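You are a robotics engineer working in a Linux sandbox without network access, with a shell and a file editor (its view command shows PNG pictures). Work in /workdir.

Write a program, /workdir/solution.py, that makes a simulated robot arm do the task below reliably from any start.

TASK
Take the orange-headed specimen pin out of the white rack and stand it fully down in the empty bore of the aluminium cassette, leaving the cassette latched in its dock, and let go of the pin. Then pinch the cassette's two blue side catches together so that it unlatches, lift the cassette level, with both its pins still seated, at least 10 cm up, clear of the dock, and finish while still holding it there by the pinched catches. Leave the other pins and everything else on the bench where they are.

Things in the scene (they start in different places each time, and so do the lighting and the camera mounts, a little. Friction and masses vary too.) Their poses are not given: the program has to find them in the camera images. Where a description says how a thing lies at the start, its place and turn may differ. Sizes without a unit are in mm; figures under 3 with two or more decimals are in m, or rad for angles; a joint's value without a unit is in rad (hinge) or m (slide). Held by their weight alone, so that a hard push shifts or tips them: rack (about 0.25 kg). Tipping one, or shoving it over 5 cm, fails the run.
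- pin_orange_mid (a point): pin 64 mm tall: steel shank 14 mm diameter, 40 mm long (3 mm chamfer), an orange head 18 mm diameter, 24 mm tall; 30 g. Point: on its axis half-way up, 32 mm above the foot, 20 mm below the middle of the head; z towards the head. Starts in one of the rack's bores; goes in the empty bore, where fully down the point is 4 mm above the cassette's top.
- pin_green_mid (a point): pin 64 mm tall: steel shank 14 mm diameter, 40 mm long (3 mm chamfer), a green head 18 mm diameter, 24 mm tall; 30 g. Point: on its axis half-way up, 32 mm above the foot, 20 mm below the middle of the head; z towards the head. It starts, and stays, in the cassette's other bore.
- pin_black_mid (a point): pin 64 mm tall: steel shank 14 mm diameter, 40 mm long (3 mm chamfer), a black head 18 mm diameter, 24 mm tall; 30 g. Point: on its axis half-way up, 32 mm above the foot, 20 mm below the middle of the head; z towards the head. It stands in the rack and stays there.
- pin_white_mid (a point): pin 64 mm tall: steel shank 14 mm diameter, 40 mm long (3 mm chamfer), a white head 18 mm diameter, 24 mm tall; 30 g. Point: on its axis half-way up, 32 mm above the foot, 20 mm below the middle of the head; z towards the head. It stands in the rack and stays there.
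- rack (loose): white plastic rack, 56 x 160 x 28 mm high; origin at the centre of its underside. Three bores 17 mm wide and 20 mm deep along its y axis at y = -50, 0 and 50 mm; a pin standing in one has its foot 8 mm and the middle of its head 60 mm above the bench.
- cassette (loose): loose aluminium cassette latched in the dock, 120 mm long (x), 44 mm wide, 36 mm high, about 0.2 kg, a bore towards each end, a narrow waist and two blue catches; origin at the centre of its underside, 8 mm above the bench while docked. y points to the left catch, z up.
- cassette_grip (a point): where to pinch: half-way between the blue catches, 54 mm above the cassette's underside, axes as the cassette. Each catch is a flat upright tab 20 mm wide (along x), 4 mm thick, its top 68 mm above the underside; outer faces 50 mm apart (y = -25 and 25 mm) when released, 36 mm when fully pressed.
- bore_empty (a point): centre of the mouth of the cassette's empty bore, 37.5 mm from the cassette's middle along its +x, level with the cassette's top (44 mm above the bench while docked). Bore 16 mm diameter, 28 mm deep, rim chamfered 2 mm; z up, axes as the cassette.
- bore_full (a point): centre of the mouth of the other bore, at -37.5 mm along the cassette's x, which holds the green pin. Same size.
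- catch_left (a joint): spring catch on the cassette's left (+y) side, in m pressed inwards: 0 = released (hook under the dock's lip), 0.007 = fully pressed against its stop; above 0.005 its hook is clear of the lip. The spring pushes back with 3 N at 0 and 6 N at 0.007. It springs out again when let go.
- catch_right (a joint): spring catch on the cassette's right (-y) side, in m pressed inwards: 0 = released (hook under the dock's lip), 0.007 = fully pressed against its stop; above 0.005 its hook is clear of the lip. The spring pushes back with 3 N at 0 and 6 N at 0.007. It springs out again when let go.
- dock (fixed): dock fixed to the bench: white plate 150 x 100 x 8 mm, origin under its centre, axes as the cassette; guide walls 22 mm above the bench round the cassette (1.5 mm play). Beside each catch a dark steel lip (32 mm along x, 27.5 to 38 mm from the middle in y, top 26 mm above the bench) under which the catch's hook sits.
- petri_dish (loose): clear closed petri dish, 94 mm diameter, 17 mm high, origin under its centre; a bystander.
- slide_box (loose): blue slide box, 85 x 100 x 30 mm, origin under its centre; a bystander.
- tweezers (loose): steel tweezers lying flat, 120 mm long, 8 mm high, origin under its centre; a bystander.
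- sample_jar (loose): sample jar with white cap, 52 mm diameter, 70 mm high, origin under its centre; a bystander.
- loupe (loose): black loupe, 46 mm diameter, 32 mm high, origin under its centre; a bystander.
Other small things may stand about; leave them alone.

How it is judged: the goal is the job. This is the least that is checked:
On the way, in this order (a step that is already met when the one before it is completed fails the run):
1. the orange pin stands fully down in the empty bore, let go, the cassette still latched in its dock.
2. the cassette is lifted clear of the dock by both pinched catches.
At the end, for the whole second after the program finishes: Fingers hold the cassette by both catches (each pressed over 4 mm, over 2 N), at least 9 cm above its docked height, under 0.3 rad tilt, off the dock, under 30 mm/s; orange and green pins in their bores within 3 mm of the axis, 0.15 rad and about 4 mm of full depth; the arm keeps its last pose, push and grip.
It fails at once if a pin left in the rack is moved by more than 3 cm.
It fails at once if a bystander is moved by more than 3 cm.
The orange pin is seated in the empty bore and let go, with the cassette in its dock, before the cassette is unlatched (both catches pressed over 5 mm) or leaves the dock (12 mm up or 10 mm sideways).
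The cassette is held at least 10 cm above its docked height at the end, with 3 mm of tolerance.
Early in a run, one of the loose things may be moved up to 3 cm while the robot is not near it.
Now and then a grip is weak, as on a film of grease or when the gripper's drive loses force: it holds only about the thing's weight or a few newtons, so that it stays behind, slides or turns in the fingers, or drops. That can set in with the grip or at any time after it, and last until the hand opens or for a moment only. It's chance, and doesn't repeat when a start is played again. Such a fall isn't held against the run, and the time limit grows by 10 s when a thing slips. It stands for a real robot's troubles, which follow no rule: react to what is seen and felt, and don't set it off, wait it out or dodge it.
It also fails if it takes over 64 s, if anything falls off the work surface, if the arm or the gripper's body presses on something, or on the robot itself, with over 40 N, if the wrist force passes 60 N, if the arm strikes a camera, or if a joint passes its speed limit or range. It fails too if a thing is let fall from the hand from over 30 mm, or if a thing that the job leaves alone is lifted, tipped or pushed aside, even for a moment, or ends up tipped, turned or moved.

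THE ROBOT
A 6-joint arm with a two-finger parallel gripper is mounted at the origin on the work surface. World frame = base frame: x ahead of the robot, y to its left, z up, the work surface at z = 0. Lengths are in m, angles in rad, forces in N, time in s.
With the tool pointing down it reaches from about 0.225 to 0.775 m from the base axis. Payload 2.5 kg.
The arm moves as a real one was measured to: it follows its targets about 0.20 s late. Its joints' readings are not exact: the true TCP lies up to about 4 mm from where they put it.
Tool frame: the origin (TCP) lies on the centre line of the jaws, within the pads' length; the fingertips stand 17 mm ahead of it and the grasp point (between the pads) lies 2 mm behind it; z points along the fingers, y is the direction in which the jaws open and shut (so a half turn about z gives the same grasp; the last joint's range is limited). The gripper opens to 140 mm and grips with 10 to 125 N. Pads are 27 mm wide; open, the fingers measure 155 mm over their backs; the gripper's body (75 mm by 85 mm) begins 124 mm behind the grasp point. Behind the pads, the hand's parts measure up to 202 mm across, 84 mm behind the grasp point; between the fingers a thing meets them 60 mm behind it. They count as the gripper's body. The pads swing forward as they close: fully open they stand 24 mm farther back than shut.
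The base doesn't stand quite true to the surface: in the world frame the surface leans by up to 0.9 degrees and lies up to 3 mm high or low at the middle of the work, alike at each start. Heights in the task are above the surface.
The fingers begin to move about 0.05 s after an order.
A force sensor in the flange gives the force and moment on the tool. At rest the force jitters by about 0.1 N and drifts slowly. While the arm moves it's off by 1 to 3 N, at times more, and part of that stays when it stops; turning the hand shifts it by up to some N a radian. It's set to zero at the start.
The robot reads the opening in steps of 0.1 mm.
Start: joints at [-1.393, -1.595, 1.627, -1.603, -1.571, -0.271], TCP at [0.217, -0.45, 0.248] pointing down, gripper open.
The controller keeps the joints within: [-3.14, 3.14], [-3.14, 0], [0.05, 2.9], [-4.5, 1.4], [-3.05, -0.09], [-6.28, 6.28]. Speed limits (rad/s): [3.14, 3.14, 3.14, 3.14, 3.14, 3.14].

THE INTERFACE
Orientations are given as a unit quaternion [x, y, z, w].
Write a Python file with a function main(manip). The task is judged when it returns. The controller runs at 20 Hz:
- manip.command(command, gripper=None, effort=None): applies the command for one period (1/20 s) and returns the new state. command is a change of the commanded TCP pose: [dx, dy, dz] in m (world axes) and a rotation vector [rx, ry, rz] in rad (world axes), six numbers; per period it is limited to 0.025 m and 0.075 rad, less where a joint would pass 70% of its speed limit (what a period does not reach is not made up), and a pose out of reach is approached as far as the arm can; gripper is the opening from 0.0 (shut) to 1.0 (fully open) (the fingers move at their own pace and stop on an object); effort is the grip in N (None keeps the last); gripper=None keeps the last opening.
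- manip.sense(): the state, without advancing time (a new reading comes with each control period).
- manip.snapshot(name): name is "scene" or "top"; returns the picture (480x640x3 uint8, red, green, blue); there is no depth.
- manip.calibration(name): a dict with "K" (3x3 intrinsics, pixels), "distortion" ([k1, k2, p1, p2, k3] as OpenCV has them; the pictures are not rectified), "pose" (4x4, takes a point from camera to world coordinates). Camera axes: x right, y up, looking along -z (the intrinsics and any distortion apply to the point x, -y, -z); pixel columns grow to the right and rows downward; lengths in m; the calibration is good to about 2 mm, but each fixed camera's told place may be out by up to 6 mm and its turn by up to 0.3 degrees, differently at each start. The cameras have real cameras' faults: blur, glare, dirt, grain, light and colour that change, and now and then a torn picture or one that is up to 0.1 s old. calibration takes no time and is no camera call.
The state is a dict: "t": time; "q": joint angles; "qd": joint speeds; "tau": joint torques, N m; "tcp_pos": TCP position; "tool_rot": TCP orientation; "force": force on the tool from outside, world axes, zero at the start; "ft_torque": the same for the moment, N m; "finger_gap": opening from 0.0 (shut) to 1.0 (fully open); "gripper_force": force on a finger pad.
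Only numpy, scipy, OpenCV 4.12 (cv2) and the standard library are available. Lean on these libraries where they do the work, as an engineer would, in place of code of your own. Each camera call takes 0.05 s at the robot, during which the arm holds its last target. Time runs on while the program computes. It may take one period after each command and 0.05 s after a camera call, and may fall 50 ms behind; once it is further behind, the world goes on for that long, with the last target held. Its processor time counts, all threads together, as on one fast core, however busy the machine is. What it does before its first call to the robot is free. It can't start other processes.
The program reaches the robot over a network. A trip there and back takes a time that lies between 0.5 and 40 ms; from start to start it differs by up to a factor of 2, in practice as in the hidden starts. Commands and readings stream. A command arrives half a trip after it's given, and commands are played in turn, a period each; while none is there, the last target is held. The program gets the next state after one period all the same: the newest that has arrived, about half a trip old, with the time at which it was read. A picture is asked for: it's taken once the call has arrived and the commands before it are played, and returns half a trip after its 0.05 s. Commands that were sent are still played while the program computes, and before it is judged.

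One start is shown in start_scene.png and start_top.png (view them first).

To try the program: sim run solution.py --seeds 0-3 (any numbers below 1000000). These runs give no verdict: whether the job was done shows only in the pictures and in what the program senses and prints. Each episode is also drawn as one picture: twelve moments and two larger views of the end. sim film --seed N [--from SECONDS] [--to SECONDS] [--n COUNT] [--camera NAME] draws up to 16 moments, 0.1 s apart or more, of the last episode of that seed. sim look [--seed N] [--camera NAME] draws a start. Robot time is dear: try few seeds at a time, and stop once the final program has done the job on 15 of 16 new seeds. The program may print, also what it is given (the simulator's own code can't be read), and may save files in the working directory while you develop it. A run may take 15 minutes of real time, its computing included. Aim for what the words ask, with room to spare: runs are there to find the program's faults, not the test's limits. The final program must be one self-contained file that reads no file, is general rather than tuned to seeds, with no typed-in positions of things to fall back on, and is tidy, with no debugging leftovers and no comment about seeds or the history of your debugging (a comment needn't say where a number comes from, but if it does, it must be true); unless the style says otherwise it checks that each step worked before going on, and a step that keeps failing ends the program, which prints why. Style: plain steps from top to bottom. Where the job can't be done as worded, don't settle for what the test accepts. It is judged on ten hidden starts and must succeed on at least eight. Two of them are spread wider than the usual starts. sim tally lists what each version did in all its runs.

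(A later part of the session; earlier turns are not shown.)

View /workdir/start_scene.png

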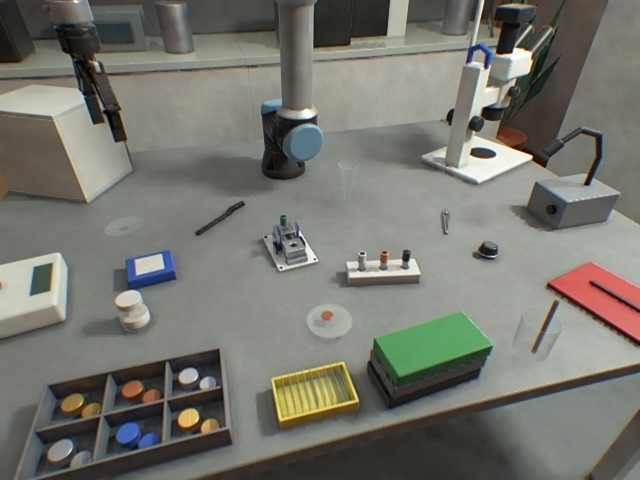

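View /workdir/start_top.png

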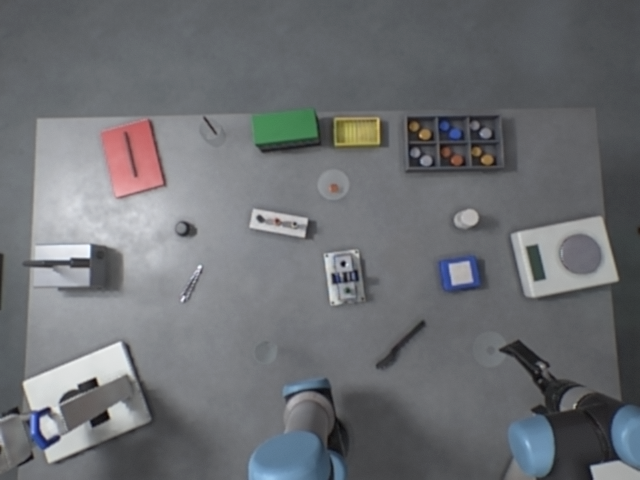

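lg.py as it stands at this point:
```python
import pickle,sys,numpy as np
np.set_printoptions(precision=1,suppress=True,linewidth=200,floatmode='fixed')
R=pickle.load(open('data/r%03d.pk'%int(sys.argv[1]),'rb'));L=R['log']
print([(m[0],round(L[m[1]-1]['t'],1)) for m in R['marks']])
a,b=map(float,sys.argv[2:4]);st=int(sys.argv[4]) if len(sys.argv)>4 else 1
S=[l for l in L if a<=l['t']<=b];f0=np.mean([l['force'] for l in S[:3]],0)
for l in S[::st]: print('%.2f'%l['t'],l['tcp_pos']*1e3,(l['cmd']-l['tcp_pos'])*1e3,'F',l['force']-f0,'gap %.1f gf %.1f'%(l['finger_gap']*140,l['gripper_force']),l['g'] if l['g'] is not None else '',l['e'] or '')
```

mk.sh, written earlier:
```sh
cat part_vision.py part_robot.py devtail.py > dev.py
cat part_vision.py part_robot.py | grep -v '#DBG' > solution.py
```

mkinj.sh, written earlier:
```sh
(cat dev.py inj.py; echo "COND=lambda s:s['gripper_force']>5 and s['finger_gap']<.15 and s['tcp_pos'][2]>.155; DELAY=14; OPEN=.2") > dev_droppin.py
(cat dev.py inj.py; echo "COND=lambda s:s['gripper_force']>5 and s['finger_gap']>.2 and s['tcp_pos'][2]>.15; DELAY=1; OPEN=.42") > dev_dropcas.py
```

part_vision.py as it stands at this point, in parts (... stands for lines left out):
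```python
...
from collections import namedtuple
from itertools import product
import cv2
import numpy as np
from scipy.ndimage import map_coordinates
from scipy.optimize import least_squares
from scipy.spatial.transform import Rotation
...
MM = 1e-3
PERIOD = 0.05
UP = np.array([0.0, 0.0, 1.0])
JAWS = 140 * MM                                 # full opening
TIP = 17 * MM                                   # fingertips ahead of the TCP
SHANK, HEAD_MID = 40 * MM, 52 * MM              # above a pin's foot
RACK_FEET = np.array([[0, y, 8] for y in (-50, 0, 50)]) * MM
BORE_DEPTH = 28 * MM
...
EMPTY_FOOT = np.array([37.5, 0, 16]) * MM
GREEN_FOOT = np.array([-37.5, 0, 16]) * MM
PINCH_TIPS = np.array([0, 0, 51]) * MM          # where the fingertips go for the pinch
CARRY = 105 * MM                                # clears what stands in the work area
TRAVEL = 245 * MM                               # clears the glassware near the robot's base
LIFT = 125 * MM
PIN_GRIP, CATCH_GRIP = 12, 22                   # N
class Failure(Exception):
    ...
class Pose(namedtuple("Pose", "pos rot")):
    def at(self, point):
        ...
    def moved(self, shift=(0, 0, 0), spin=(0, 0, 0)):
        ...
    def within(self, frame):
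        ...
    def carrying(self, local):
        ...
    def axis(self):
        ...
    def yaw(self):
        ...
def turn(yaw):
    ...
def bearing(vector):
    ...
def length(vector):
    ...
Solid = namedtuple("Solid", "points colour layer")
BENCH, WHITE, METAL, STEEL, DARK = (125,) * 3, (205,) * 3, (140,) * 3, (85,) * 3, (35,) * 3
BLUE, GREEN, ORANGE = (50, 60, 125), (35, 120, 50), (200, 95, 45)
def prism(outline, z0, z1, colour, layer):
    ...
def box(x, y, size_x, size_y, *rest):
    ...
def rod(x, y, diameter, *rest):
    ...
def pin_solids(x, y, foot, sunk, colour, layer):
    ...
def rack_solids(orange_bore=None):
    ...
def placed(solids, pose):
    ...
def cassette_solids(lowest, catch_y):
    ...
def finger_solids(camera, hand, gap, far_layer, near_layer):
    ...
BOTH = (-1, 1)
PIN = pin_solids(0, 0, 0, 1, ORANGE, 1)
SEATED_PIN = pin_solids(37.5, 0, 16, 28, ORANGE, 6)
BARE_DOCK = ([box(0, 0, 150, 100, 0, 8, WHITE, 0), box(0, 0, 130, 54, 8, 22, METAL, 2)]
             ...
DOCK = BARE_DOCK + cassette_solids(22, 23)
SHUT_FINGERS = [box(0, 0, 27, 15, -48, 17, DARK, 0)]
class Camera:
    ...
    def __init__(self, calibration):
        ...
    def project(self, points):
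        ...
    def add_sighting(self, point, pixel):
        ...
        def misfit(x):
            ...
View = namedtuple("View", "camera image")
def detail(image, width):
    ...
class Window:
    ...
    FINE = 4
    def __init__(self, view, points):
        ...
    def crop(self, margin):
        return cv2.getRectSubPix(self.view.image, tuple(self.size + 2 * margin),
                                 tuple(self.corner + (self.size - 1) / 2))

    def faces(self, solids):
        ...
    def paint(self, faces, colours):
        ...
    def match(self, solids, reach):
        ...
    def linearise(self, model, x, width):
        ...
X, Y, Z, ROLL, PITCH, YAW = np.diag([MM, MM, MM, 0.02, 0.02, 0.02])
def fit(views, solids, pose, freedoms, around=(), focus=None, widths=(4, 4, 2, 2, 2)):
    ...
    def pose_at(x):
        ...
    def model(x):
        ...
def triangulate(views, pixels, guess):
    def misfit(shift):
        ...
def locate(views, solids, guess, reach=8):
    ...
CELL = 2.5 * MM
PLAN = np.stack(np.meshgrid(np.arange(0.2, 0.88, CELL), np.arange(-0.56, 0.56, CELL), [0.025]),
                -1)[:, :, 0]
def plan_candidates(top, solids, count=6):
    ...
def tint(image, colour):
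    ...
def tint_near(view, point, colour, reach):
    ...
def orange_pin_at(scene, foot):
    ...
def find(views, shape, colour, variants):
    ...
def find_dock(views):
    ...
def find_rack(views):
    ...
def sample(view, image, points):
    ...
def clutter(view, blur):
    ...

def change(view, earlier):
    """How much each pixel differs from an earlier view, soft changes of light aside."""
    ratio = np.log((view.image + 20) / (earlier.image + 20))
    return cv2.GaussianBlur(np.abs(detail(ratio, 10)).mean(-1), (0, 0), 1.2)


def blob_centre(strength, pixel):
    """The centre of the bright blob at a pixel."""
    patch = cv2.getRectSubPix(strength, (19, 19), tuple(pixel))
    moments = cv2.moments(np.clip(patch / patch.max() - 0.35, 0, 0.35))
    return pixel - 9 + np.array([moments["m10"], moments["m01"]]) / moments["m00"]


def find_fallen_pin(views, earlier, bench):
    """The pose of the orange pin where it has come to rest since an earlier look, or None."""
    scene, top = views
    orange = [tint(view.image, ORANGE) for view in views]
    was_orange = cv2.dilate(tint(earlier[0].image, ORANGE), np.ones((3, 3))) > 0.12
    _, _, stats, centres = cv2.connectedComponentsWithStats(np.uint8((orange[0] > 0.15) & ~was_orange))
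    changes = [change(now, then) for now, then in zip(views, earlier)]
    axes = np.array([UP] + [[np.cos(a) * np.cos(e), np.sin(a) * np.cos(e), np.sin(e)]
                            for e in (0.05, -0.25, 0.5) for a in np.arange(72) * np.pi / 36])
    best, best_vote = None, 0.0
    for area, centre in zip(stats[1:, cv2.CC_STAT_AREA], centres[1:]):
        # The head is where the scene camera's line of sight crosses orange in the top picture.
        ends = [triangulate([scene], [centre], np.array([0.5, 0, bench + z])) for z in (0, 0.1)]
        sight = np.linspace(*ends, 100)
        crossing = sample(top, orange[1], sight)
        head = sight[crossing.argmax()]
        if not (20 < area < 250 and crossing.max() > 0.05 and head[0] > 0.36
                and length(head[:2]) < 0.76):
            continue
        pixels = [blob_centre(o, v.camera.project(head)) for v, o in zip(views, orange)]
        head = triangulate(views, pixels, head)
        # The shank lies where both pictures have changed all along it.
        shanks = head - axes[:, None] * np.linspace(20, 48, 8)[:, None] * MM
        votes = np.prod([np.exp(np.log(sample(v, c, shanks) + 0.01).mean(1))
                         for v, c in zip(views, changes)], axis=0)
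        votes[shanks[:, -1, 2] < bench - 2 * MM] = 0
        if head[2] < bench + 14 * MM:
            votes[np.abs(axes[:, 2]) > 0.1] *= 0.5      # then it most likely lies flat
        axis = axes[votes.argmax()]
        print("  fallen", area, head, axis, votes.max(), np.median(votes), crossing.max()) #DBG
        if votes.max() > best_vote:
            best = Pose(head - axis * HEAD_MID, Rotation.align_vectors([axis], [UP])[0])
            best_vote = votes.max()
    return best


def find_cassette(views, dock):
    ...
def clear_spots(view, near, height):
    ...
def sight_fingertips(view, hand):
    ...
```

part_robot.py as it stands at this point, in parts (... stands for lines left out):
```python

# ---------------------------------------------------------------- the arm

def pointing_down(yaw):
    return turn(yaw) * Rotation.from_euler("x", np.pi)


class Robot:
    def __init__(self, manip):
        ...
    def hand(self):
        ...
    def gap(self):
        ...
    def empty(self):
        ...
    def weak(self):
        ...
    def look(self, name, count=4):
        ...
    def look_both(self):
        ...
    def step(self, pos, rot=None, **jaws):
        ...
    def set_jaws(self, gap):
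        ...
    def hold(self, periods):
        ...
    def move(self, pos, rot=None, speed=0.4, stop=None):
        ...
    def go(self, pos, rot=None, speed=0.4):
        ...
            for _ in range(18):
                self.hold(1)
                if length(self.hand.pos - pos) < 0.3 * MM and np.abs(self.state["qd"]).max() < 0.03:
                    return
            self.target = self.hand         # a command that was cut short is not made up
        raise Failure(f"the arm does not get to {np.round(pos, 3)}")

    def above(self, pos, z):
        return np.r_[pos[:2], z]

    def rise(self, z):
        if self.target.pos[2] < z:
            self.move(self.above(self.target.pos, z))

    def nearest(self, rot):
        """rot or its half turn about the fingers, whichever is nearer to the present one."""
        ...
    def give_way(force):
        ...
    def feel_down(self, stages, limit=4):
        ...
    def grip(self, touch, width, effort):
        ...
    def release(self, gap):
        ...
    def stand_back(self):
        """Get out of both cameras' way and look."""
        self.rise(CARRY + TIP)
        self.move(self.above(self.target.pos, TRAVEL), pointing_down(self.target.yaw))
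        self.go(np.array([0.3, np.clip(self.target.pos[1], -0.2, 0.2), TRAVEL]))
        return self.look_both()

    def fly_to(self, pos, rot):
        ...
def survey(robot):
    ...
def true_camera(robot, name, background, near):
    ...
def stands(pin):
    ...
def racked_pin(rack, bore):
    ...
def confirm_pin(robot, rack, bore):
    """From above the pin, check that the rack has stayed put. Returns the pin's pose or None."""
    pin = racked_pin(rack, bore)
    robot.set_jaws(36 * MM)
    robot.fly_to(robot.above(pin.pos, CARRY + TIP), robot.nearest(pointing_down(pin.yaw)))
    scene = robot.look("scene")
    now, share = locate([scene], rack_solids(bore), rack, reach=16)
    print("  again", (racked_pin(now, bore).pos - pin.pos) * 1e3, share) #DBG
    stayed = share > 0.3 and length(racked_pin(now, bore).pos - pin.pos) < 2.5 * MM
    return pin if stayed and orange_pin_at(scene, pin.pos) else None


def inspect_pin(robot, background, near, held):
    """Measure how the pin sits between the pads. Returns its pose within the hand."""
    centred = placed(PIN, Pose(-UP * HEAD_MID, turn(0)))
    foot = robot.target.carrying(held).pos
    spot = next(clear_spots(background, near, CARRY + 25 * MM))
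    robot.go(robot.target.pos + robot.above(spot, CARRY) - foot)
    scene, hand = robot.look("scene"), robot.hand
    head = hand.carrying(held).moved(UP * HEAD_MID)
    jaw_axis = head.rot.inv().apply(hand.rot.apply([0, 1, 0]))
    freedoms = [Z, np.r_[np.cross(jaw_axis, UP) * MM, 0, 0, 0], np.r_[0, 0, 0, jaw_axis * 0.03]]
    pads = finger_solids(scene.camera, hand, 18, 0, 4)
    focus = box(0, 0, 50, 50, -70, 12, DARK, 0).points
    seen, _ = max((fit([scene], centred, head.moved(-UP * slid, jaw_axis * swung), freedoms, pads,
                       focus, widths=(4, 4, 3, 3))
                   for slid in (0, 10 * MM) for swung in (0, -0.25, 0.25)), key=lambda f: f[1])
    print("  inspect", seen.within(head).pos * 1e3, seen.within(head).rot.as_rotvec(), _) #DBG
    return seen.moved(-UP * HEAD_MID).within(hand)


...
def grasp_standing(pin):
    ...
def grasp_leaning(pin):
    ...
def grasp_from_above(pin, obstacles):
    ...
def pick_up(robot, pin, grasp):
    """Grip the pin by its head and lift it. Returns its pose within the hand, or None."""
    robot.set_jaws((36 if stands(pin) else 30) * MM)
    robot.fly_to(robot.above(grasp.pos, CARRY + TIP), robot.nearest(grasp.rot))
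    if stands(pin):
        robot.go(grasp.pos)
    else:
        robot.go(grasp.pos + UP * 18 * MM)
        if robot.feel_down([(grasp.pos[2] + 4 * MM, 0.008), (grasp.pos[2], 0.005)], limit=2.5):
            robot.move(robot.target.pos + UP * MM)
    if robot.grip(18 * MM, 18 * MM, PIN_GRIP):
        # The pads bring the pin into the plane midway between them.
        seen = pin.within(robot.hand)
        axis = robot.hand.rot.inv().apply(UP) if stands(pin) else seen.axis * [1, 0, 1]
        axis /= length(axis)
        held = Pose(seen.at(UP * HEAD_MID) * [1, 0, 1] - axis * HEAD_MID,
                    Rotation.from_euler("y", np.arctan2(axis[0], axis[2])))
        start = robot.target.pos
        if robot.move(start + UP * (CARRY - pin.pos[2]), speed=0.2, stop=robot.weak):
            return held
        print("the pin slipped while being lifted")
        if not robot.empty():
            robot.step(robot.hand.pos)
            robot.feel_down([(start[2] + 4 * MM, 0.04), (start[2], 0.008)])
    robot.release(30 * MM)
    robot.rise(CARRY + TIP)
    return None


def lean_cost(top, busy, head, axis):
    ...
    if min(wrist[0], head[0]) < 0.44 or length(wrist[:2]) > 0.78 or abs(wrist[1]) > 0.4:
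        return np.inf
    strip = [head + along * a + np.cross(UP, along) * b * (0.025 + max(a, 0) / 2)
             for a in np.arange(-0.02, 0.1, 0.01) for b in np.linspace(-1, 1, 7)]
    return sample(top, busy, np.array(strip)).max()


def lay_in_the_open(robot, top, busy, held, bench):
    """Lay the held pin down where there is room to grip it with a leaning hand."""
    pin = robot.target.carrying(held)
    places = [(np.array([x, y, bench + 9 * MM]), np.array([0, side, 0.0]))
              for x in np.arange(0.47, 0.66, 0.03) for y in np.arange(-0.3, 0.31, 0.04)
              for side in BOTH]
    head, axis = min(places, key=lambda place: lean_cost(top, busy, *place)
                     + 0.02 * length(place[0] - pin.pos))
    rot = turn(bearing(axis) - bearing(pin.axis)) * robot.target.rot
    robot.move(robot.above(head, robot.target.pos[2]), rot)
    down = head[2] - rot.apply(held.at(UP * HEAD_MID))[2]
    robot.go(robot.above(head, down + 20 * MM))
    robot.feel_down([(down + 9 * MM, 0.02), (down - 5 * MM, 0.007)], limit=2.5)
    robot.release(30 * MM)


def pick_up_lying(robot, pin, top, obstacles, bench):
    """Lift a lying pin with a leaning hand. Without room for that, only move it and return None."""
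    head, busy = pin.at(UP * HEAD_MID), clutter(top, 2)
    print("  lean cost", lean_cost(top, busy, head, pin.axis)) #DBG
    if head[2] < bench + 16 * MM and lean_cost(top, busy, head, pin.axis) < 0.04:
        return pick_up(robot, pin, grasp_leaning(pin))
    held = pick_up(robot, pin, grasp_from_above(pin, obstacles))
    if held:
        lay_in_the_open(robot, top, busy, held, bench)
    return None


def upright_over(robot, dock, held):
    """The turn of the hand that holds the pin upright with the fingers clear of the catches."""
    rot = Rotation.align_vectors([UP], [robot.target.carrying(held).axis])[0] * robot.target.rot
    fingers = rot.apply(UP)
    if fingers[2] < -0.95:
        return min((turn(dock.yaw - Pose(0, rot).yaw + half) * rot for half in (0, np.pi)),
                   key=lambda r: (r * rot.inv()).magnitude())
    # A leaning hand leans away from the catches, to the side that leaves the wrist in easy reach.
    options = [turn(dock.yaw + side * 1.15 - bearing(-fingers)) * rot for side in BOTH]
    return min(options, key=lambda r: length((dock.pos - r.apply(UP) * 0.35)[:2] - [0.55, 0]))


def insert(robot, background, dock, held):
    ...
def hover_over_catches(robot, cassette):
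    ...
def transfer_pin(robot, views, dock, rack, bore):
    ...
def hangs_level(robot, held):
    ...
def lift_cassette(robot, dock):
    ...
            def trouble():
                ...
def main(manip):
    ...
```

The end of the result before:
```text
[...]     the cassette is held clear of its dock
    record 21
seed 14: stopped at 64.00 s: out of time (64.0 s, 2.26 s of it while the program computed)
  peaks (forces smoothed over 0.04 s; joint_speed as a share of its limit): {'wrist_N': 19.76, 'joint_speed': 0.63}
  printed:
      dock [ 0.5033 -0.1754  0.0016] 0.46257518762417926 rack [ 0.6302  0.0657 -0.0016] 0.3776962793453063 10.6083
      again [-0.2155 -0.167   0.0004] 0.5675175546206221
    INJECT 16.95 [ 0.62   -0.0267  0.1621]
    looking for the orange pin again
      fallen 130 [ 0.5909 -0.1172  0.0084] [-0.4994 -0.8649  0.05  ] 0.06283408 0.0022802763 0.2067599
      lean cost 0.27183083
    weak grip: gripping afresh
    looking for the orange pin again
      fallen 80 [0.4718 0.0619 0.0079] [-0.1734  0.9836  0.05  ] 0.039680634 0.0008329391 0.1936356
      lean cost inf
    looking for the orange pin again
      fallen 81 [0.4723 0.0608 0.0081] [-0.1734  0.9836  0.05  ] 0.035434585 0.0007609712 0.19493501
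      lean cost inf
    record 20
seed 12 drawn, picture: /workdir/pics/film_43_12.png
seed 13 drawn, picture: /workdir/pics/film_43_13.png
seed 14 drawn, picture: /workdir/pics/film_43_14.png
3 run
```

```bash
cd /workdir; cat > t6.py <<'E'
import pickle,glob,sys
from part_vision import *
np.set_printoptions(precision=2,suppress=True,linewidth=220)
def mv(cal,fr):
    fr=np.array(fr);return View(Camera(cal),(fr.sum(0,dtype=np.float32)-fr.min(0)-fr.max(0))/2)
def allviews():
    for f in sorted(glob.glob('data/g*.pkl')):
        d=pickle.load(open(f,'rb'));yield f,[mv(d[c+'_cal'],d[c][:4]) for c in('scene','top')]
    for k in (16,20):
        R=pickle.load(open('data/r%03d.pk'%k,'rb'));yield k,[mv(R[c],[s[1] for s in R['shots'][i:i+4]]) for c,i in(('scene',0),('top',4))]
if __name__=='__main__':
  rng=np.random.default_rng(0)
  for f,V in allviews():
    out=[]
    D=find_dock(V)[0];R,b=find_rack(V)
    for M,P in((DOCK,D),(rack_solids(b),R)):
        for v in V:
            r=[locate([v],M,P.moved(np.r_[rng.normal(0,.004,2),0],UP*rng.normal(0,.02))) for _ in range(6)]
            px=np.array([v.camera.project(p.pos) for p,_ in r]);out.append(np.r_[np.ptp(px,axis=0).max(),min(s for _,s in r),max(s for _,s in r)])
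    print(f,*out)
E
OMP_NUM_THREADS=1 python3 t6.py; python3 - <<'E'
import pickle
from part_vision import *
T=[]
for k in (16,20):
    R=pickle.load(open('data/r%03d.pk'%k,'rb'));u=Camera(R['scene']).project(np.array([.503,-.175,.03]))
    T.append(np.hstack([cv2.resize(cv2.getRectSubPix(s[1],(90,90),tuple(u)),(450,450),interpolation=cv2.INTER_CUBIC)[...,::-1] for s in R['shots'][:4]]))
cv2.imwrite('z.png',np.vstack(T))
E
```

View /workdir/z.png

```text
data/g000.pkl [0.05 0.58 0.58] [0.02 0.7  0.7 ] [0.04 0.7  0.71] [0.02 0.85 0.85]
data/g001.pkl [1.69 0.6  0.67] [0.05 0.76 0.76] [0.02 0.7  0.7 ] [0.01 0.76 0.76]
data/g002.pkl [0.01 0.73 0.73] [0.   0.77 0.78] [0.02 0.72 0.72] [0.02 0.83 0.83]
data/g003.pkl [0.01 0.61 0.61] [0.04 0.63 0.64] [0.01 0.69 0.7 ] [0.01 0.87 0.87]
data/g004.pkl [0.02 0.77 0.77] [0.01 0.77 0.77] [0.01 0.59 0.59] [0.02 0.79 0.79]
data/g005.pkl [0.27 0.52 0.55] [0.01 0.71 0.71] [0.01 0.74 0.74] [0.01 0.87 0.87]
data/g006.pkl [0.01 0.74 0.74] [0.01 0.73 0.73] [0.02 0.75 0.76] [0.02 0.87 0.88]
data/g007.pkl [0.02 0.65 0.65] [0.02 0.79 0.79] [0.02 0.56 0.56] [0.01 0.72 0.73]
data/g008.pkl [0.01 0.68 0.68] [0.01 0.8  0.8 ] [0.04 0.7  0.7 ] [0.01 0.75 0.76]
data/g009.pkl [0.02 0.67 0.67] [0.01 0.68 0.68] [0.01 0.66 0.66] [0.01 0.84 0.84]
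data/g010.pkl [0.   0.73 0.73] [0.01 0.73 0.73] [0.02 0.7  0.7 ] [0.03 0.85 0.85]
data/g011.pkl [0.01 0.7  0.7 ] [0.02 0.73 0.73] [0.01 0.7  0.7 ] [0.08 0.86 0.86]
data/g012.pkl [0.01 0.71 0.71] [0.02 0.68 0.68] [0.03 0.55 0.55] [0.02 0.78 0.78]
data/g013.pkl [0.01 0.76 0.76] [0.03 0.75 0.75] [0.01 0.75 0.75] [0.08 0.82 0.82]
data/g014.pkl [0.02 0.55 0.61] [0.02 0.7  0.7 ] [0.03 0.64 0.65] [0.01 0.81 0.81]
data/g015.pkl [0.05 0.6  0.61] [0.01 0.76 0.76] [0.04 0.7  0.71] [0.03 0.89 0.89]
data/g016.pkl [0.22 0.68 0.73] [0.01 0.79 0.79] [0.02 0.65 0.65] [0.01 0.85 0.85]
data/g017.pkl [0.03 0.62 0.62] [0.01 0.77 0.77] [0.02 0.73 0.74] [0.01 0.88 0.88]
data/g018.pkl [0.05 0.78 0.79] [0.04 0.69 0.7 ] [0.03 0.76 0.77] [0.05 0.69 0.69]
data/g019.pkl [0.35 0.53 0.68] [0.02 0.81 0.81] [0.03 0.72 0.73] [0.01 0.82 0.82]
16 [0.04 0.61 0.61] [0.04 0.7  0.7 ] [0.01 0.64 0.65] [0.01 0.81 0.81]
20 [0.03 0.61 0.61] [0.03 0.7  0.7 ] [0.02 0.64 0.64] [0.01 0.81 0.81]
```

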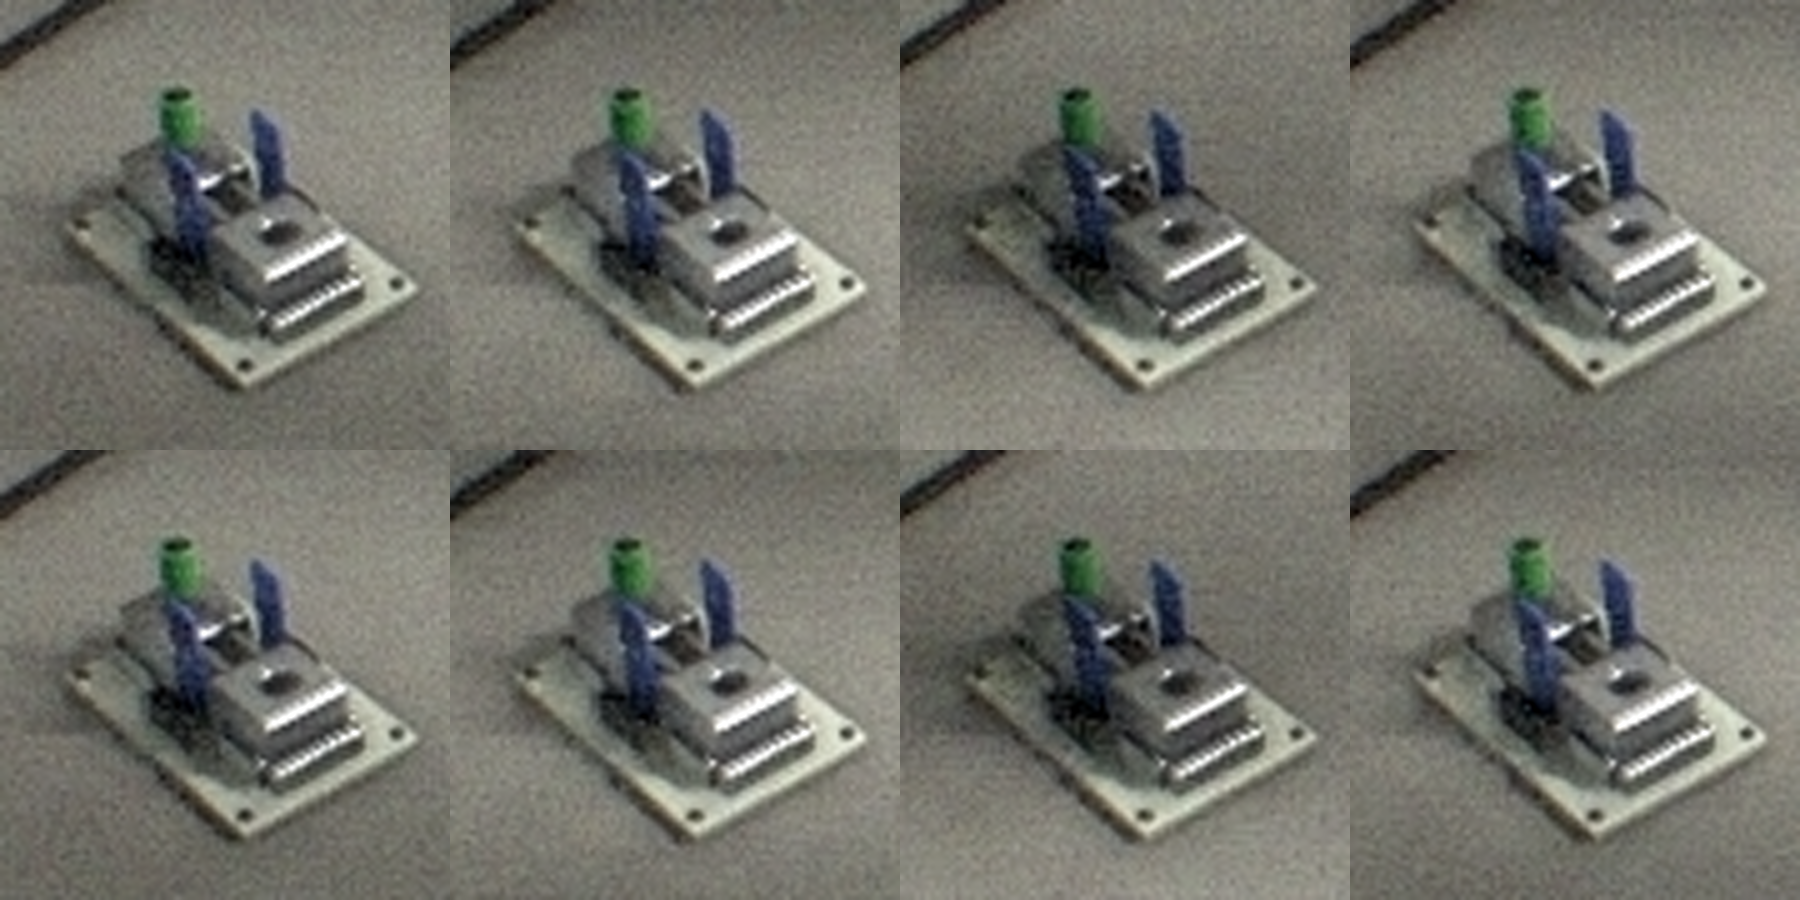

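```bash
cd /workdir; cat > t7.py <<'E'
from t6 import *
import part_vision as pv
rng=np.random.default_rng(0)
AV=[(f,V,find_dock(V)[0]) for f,V in allviews()]
def screws(v,P):
    g=-detail(v.image.mean(-1),2.5);o=[]
    for j in(-1,1):
        u=v.camera.project(P.at(np.array([68,43*j,9.5])*MM))
        p=cv2.resize(cv2.getRectSubPix(g,(7,7),tuple(u)),None,fx=9,fy=9,interpolation=cv2.INTER_CUBIC)
        o.append((np.array(cv2.minMaxLoc(p)[3])-31)/9)
    return np.mean(o,0)
for name,k,add in (('raw',0,0),('o3+10',3,10),('o3+25',3,25),('o5+15',5,15),('o5+35',5,35)):
  for ci in (0,1):
    E=[];S=[];W=[]
    for f,V,D in AV:
        v=V[ci];w=v if not k else View(v.camera,np.minimum(v.image,cv2.morphologyEx(v.image,cv2.MORPH_OPEN,np.ones((k,k)))+add))
        r=[locate([w],DOCK,D.moved(np.r_[rng.normal(0,.004,2),0],UP*rng.normal(0,.02))) for _ in range(4)]
        E+=[screws(v,p) for p,_ in r];S+=[s for _,s in r];W.append(np.ptp([v.camera.project(p.pos) for p,_ in r],axis=0).max())
    print(name,ci,'mean',np.mean(E,0),'std',np.std(E,0),'max',np.abs(E).max(0),'share',round(min(S),2),round(np.mean(S),2),'spread',round(max(W),2))
E
OMP_NUM_THREADS=1 python3 t7.py; python3 lg.py 19 16 64 10 | cut -c1-40
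```

```text
raw 0 mean [-0.18 -0.27] std [0.5  0.73] max [1.83 1.5 ] share 0.37 0.66 spread 1.94
raw 1 mean [1.02 0.03] std [1.21 1.07] max [3.33 1.83] share 0.63 0.73 spread 0.05
o3+10 0 mean [-0.12 -0.26] std [0.45 0.62] max [1.72 1.5 ] share 0.63 0.71 spread 0.99
o3+10 1 mean [1.02 0.04] std [1.22 1.06] max [3.33 1.89] share 0.63 0.74 spread 0.07
o3+25 0 mean [-0.15 -0.31] std [0.45 0.63] max [1.72 1.44] share 0.62 0.7 spread 1.53
o3+25 1 mean [1.01 0.04] std [1.22 1.06] max [3.33 1.83] share 0.63 0.74 spread 0.05
o5+15 0 mean [-0.   -0.09] std [0.45 0.68] max [1.72 1.67] share 0.57 0.65 spread 0.12
o5+15 1 mean [1.   0.04] std [1.22 1.06] max [3.33 1.83] share 0.59 0.69 spread 0.04
o5+35 0 mean [-0.09 -0.26] std [0.42 0.58] max [1.72 1.44] share 0.59 0.68 spread 0.2
o5+35 1 mean [1.   0.04] std [1.22 1.06] max [3.33 1.83] share 0.64 0.74 spread 0.05
[]
16.04 [564.6 216.3 161.9] [  8.5 -41.0  
16.54 [589.1 104.2 162.0] [ 12.1 -60.5  
17.04 [604.3  30.5 192.4] [-0.0 -1.2 39.
17.54 [587.3  29.2 243.8] [-50.5   0.1  
18.04 [429.2  28.4 247.4] [-77.9   0.9  
18.54 [306.1  29.1 245.6] [-6.1  0.3 -0.
19.88 [300.0  29.3 245.0] [3.4 0.5 0.0] 
20.38 [345.7  35.3 245.7] [49.3  7.4 -0.
20.88 [472.8  52.8 246.4] [57.9  8.9 -1.
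21.38 [582.0  68.6 245.3] [18.3  2.8 -0.
21.88 [600.8  71.4 203.0] [ -0.5   0.1 -
22.38 [600.3  71.4 125.0] [ 0.0  0.0 -3.
22.88 [600.5  71.4 117.4] [ -0.2   0.0 -
23.38 [600.3  71.4  42.2] [ 0.0  0.0 -8.
23.88 [600.3  71.4  34.2] [ 0.0 -0.0 -0.
24.38 [600.3  71.4  31.8] [-0.0  0.0 -1.
24.88 [600.3  71.4  27.9] [ 0.0  0.0 -1.
25.38 [600.3  71.4  23.9] [ 0.0 -0.0 -1.
25.88 [600.3  71.4  20.1] [ 0.0 -0.0 -1.
26.38 [600.3  71.4  17.5] [ 0.0  0.0 -1.
26.88 [600.3  71.4  16.1] [ 0.0 -0.0 -0.
27.38 [600.3  71.4  16.1] [-0.0 -0.0 -0.
27.88 [600.3  71.4  39.3] [ 0.0  0.0 36.
28.62 [600.4  71.8 116.0] [ 2.2 12.4  0.
29.12 [613.9 143.4 116.7] [ 5.8 35.0 -0.
29.62 [620.4 179.6  86.6] [ -0.4   0.4 -
30.12 [619.9 180.0  36.1] [ 0.1  0.0 -1.
30.62 [620.0 180.0  34.5] [-0.0  0.0 -3.
31.12 [620.0 180.0  25.6] [ 0.0  0.0 -2.
31.62 [620.0 180.0  21.1] [ 0.0  0.0 -1.
32.12 [620.0 180.0  17.6] [ 0.0  0.0 -1.
32.62 [620.4 180.0  14.7] [-0.3 -0.0  0.
33.12 [620.1 180.0  15.4] [0.0 0.0 5.9] 
33.62 [620.6 180.0  76.3] [-0.5 -0.0 39.
34.12 [620.2 180.0 143.8] [-0.1 -0.0 45.
34.62 [620.2 180.0 237.0] [-12.9  -0.0  
35.12 [528.9 180.1 246.1] [-78.5  -0.1  
35.62 [354.7 180.4 246.6] [-48.8  -0.4  
36.12 [300.8 180.0 245.1] [-0.8 -0.0 -0.
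37.48 [309.0 180.0 245.2] [37.9 -0.2 -0.
37.98 [445.8 179.8 247.0] [81.6 -0.8 -2.
38.48 [601.8 178.7 245.6] [21.0 -0.1 -1.
38.98 [622.6 179.0 206.8] [  0.3  -0.5 -
39.48 [622.2 178.7 128.9] [ 0.6 -0.2 -6.
39.98 [622.8 178.6 121.7] [ -0.0   0.0 -
40.48 [623.0 178.5  55.7] [ -0.2   0.1 -
40.98 [622.8 178.6  37.3] [ 0.0  0.0 -0.
41.48 [622.8 178.6  35.7] [-0.0 -0.0 -1.
41.98 [622.8 178.6  31.7] [ 0.0 -0.0 -1.
42.48 [622.8 178.6  27.7] [ 0.0  0.0 -1.
42.98 [622.8 178.6  23.8] [ 0.0 -0.0 -1.
43.48 [622.8 178.6  21.0] [ 0.0 -0.0 -1.
43.98 [622.8 178.6  19.2] [ 0.0 -0.0 -0.
44.48 [622.8 178.6  19.2] [-0.0 -0.0 -0.
44.98 [622.7 178.6  30.0] [ 0.1  0.0 30.
45.48 [623.2 178.4 106.8] [-0.3 -1.1 14.
45.98 [627.7 125.6 129.1] [  5.2 -66.3  
46.48 [643.1 -48.3 157.0] [  5.6 -79.9  
46.98 [ 654.6 -194.2  181.6] [  1.3 -18.
47.48 [ 655.8 -212.6  184.9] [ 0.0 -0.2 
47.98 [ 655.7 -212.9  185.0] [0.2 0.2 0.
48.48 [ 654.4 -213.0  183.4] [1.4 0.2 1.
48.98 [ 645.1 -217.1  178.5] [-25.5  -9.
49.48 [ 610.5 -230.3  160.7] [-0.9 -0.3 
50.42 [ 622.9 -224.3  160.6] [29.6 14.2 
50.92 [ 663.6 -205.0  148.7] [  0.8   0.
51.42 [ 664.3 -204.5  122.6] [ 0.0 -0.0 
51.92 [ 664.4 -204.5  119.8] [-0.0 -0.0 
52.42 [ 664.3 -204.5  107.7] [ 0.0 -0.0 
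52.92 [ 664.3 -204.5   99.3] [ 0.0 -0.0 
53.42 [ 664.3 -204.4   94.7] [ 0.0 -0.0 
53.92 [ 664.3 -204.4   88.9] [ 0.0 -0.0 
54.42 [ 664.3 -204.4   77.0] [ 0.1 -0.1 
54.92 [ 664.3 -204.4   73.1] [ 0.0 -0.1 
55.42 [ 664.3 -204.4   72.7] [ 0.0 -0.1 
55.92 [ 664.2 -204.4   81.3] [ 0.1 -0.0 
56.42 [ 663.6 -204.2  120.9] [-3.8  0.3 
56.92 [ 649.3 -202.7  122.6] [-8.8  1.3 
57.42 [ 629.5 -200.4  124.3] [-6.4  1.2 
57.92 [ 621.2 -199.1  125.2] [-0.2  0.1 
58.73 [ 621.2 -199.1  116.5] [ -0.3   0.
59.23 [ 620.9 -198.9   66.8] [ 0.1 -0.0 
59.73 [ 621.0 -199.0   65.1] [ 0.0  0.0 
60.23 [ 621.1 -199.1   65.9] [-0.4  0.2 
60.73 [ 620.9 -198.9   66.9] [-0.3  0.2 
61.23 [ 620.8 -198.9   67.0] [-0.2  0.1 
61.73 [ 620.4 -198.7   71.2] [ 0.2 -0.1 
62.23 [ 620.4 -198.7   88.2] [ 0.2 -0.1 
62.73 [ 620.6 -198.8  140.5] [ 0.0  0.0 
63.23 [ 620.6 -198.8  184.3] [ 0.0 -0.0
```

```bash
cd /workdir; sed -i 's/g=-detail(v.image.mean(-1),2.5);o=\[\]/g=cv2.GaussianBlur(cv2.morphologyEx(v.image.mean(-1),cv2.MORPH_BLACKHAT,cv2.getStructuringElement(cv2.MORPH_ELLIPSE,(5,5))),(0,0),.8);o=[]/; s/(7,7),tuple(u)/(5,5),tuple(u)/; s/-31)\/9/-22)\/9/' t7.py; OMP_NUM_THREADS=1 python3 t7.py
```

```text
raw 0 mean [-0.11 -0.41] std [0.25 0.43] max [0.67 1.17] share 0.37 0.66 spread 1.94
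raw 1 mean [0.39 0.1 ] std [0.4  0.41] max [1.33 1.17] share 0.63 0.73 spread 0.05
o3+10 0 mean [-0.07 -0.38] std [0.21 0.29] max [0.44 0.89] share 0.63 0.71 spread 0.99
o3+10 1 mean [0.34 0.05] std [0.35 0.34] max [1.33 1.11] share 0.63 0.74 spread 0.07
o3+25 0 mean [-0.1  -0.43] std [0.21 0.31] max [0.56 1.  ] share 0.62 0.7 spread 1.53
o3+25 1 mean [0.34 0.07] std [0.37 0.35] max [1.39 1.17] share 0.63 0.74 spread 0.05
o5+15 0 mean [ 0.04 -0.28] std [0.18 0.23] max [0.39 0.83] share 0.57 0.65 spread 0.12
o5+15 1 mean [0.25 0.09] std [0.47 0.38] max [1.33 1.11] share 0.59 0.69 spread 0.04
o5+35 0 mean [-0.04 -0.37] std [0.14 0.23] max [0.28 0.89] share 0.59 0.68 spread 0.2
o5+35 1 mean [0.37 0.1 ] std [0.42 0.4 ] max [1.39 1.11] share 0.64 0.74 spread 0.05
```

```bash
cd /workdir; python3 - <<'E'
s=open('part_vision.py').read()
s=s.replace('''        return cv2.getRectSubPix(self.view.image, tuple(self.size + 2 * margin),
                                 tuple(self.corner + (self.size - 1) / 2))
''','''        """The window's pixels, with narrow glints on metal edges dulled."""
        patch = cv2.getRectSubPix(self.view.image, tuple(self.size + 2 * margin),
                                  tuple(self.corner + (self.size - 1) / 2))
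        return np.minimum(patch, cv2.morphologyEx(patch, cv2.MORPH_OPEN, np.ones((5, 5))) + 25)
''')
open('part_vision.py','w').write(s)
s=open('part_robot.py').read()
a=s.index("def lay_in_the_open");b=s.index("def upright_over")
s=s[:a]+'''def lay_in_the_open(robot, top, busy, held, bench):
    """Lay the held pin down where a leaning hand has room. Returns its pose there, or None."""
    pin = robot.target.carrying(held)
    places = [(np.array([x, y, bench + 9 * MM]), np.array([0, side, 0.0]))
              for x in np.arange(0.47, 0.66, 0.03) for y in np.arange(-0.3, 0.31, 0.04)
              for side in BOTH]
    head, axis = min(places, key=lambda place: lean_cost(top, busy, *place)
                     + 0.02 * length(place[0] - pin.pos))
    rot = turn(bearing(axis) - bearing(pin.axis)) * robot.target.rot
    down = head - rot.apply(held.at(UP * HEAD_MID))
    robot.move(above(down, robot.target.pos[2]), rot)
    robot.go(down + UP * 18 * MM)
    robot.feel_down([(down[2] + 9 * MM, 0.02), (down[2] - 5 * MM, 0.007)], limit=2.5)
    robot.release(30 * MM)
    robot.go(above(down, CARRY + TIP))
    scene = robot.look("scene")
    if tint_near(scene, head, ORANGE, 1) < 0.15:
        return None
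    pixel = blob_centre(tint(scene.image, ORANGE), scene.camera.project(head))
    return pin_pose(triangulate([scene], [pixel], head), axis)


def pick_up_lying(robot, pin, top, obstacles, bench):
    """Lift a lying pin with a leaning hand, first moving it if there is no room for that."""
    head, busy = pin.at(UP * HEAD_MID), clutter(top, 2)
    print("  lean cost", lean_cost(top, busy, head, pin.axis)) #DBG
    if head[2] > bench + 16 * MM or lean_cost(top, busy, head, pin.axis) > 0.04:
        held = pick_up(robot, pin, grasp_from_above(pin, obstacles))
        pin = held and lay_in_the_open(robot, top, busy, held, bench)
    return pin and pick_up(robot, pin, grasp_leaning(pin))


'''+s[b:]
s=s.replace('''    def above(self, pos, z):
        return np.r_[pos[:2], z]

''','').replace("robot.above(","above(").replace("self.above(","above(")
s=s.replace('''def pointing_down(yaw):''','''def above(pos, z):
    return np.r_[pos[:2], z]


def pointing_down(yaw):''')
s=s.replace("robot.go(grasp.pos + UP * 18 * MM)","robot.go(grasp.pos + UP * 12 * MM)")
s=s.replace('''        robot.move(above(seat, CARRY + 80 * MM), pointing_down(robot.target.yaw))
        robot.move(robot.target.pos, pointing_down(Pose(0, rot).yaw))
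        robot.move(robot.target.pos, rot)
''','''        robot.move(above(seat, CARRY + 70 * MM), pointing_down(robot.target.yaw))
        robot.move(robot.target.pos, rot)
''')
s=s.replace('''        self.rise(CARRY + TIP)
        self.move(above(self.target.pos, TRAVEL), pointing_down(self.target.yaw))
''','''        if self.target.axis[2] > -0.95:
            self.rise(CARRY + TIP)
        self.move(above(self.target.pos, TRAVEL), pointing_down(self.target.yaw))
''')
open('part_robot.py','w').write(s)
s=open('part_vision.py').read()
s=s.replace("best = Pose(head - axis * HEAD_MID, Rotation.align_vectors([axis], [UP])[0])\n            best_vote = votes.max()","best, best_vote = pin_pose(head, axis), votes.max()")
s=s.replace('''def blob_centre(''','''def pin_pose(head, axis):
    return Pose(head - axis * HEAD_MID, Rotation.align_vectors([axis], [UP])[0])


def blob_centre(''')
open('part_vision.py','w').write(s)
E
sh mk.sh; sh mkinj.sh
sim run dev_droppin.py --seeds 14,15 | grep -v ' tip '; sim run dev_dropcas.py --seeds 16,17,19 | grep -v ' tip '
```

```text
seed 14: ran (52.13 s, 1.38 s of it while the program computed)
  peaks (forces smoothed over 0.04 s; joint_speed as a share of its limit): {'wrist_N': 9.16, 'joint_speed': 0.63}
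  printed:
      dock [ 0.5036 -0.1745 -0.0027] 0.455421031211199 rack [ 0.6301  0.0657 -0.0016] 0.37809094566816925 10.6
      again [-0.2416 -0.3207  0.0003] 0.5757325127913
    INJECT 16.875 [ 0.6201 -0.0265  0.162 ]
    looking for the orange pin again
      fallen 123 [ 0.5871 -0.1216  0.0087] [-0.4221 -0.9052  0.05  ] 0.04368741 0.0024291447 0.19861136
      lean cost 0.21765509
    giving up: the arm does not get to [ 0.539 -0.083  0.159]
    record 22
seed 15: ran (60.63 s, 1.52 s of it while the program computed)
  peaks (forces smoothed over 0.04 s; joint_speed as a share of its limit): {'wrist_N': 8.62, 'joint_speed': 0.62}
  printed:
      dock [ 0.5155  0.2343 -0.0052] -0.18984364570925408 rack [ 0.5202 -0.1178  0.0004] 0.3628540520039514 11.0333
      again [-0.2915  0.1218  0.001 ] 0.6205632454938234
    INJECT 17.3833 [ 0.5302 -0.0184  0.162 ]
    looking for the orange pin again
      fallen 85 [0.5569 0.111  0.0075] [0.1734 0.9836 0.05  ] 0.03964736 0.00071991346 0.24656916
      lean cost 0.33704558
      inspect [-3.5367 -0.     -3.3355] [-0.      0.0177 -0.    ] 0.6370965385019156
      contact [-0.0922  0.2435  1.0951] 50.225
    the orange pin is seated
      pinch [-0.427   0.0373  2.2483] 0.032482
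      hang [-0.     -0.3027  2.0661] [-0.0119  0.0025  0.9999] 0.5222287645408301
    the cassette is held clear of its dock
    record 23
seed 14 drawn, picture: /workdir/pics/film_45_14.png
seed 15 drawn, picture: /workdir/pics/film_45_15.png
2 run
seed 16: ran (52.44 s, 2.03 s of it while the program computed)
  peaks (forces smoothed over 0.04 s; joint_speed as a share of its limit): {'wrist_N': 9.78, 'joint_speed': 0.63}
  printed:
      dock [ 0.4734 -0.2923 -0.    ] -0.3838287986285777 rack [ 0.4989  0.1819 -0.0012] 0.054703959233393155 10.4333
      again [-0.0411 -0.4679  0.0001] 0.6047805490161633
      contact [-0.0622 -0.1392  1.3586] 23.3417
    the orange pin is seated
      pinch [-0.2996  0.3182  2.3034] 0.032333
    INJECT 29.95 [ 0.4731 -0.292   0.153 ]
    the cassette slipped or stuck
      cassette [1.831  2.0843 1.0845] [-0.1216 -0.0506  0.0443] 0.3614919597668229
      cassette [0.9651 1.6906 0.7245] [-0.1153 -0.0491  0.0381] 0.35428522490774106
      cassette [ 1.7194 -1.3541  2.8009] [-0.1866 -0.0665  0.008 ] 0.42075643322645173
    giving up: the cassette could not be held level by its catches
    record 26
seed 17: ran (42.29 s, 1.33 s of it while the program computed)
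  peaks (forces smoothed over 0.04 s; joint_speed as a share of its limit): {'wrist_N': 9.69, 'joint_speed': 0.64}
  printed:
      dock [ 0.46    0.0547 -0.0048] -0.6385297920597012 rack [ 0.5167 -0.298   0.0002] 2.816721748830835 10.9833
      again [-0.0829  0.1155  0.0002] 0.6943052273017503
      contact [ 0.1799 -0.1192  3.072 ] 22.7333
    the orange pin is seated
      pinch [-0.3465  0.2259  1.8191] 0.032631
    INJECT 29.35 [0.4598 0.0549 0.1552]
    the cassette slipped or stuck
      cassette [ 1.5283 -3.2395 14.5997] [-0.0047 -0.0118 -0.0953] 0.5331573827796565
      pinch [-0.3407  0.0614  1.0661] 0.032631
      hang [-0.      1.2955  0.0331] [-0.0185  0.0169  0.9997] 0.5605114585588304
    the cassette is held clear of its dock
    record 25
seed 19: ran (43.15 s, 1.43 s of it while the program computed)
  peaks (forces smoothed over 0.04 s; joint_speed as a share of its limit): {'wrist_N': 10.71, 'joint_speed': 0.63}
  printed:
      dock [ 0.4272 -0.2537 -0.0006] -1.1540310788141006 rack [ 0.4509  0.0866 -0.0027] -0.021666530206736166 10.2917
      again [ 0.5638 -0.2059 -0.0007] 0.6890869969557039
      contact [ 0.0834 -0.1676  0.6234] 23.375
    the orange pin is seated
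      pinch [-0.399   0.3283  2.2394] 0.032482
    INJECT 29.9917 [ 0.4268 -0.2534  0.1524]
    the cassette slipped or stuck
      cassette [-0.3997  0.308  13.1642] [-0.0012 -0.0039 -0.0007] 0.6574556666483027
      pinch [-0.6373 -0.3294  0.3833] 0.032184
      hang [-0.      5.5644  1.5825] [ 0.0043 -0.0107  0.9999] 0.6273463201582264
    the cassette is held clear of its dock
    record 24
seed 16 drawn, picture: /workdir/pics/film_48_16.png
seed 17 drawn, picture: /workdir/pics/film_48_17.png
seed 19 drawn, picture: /workdir/pics/film_48_19.png
3 run
```

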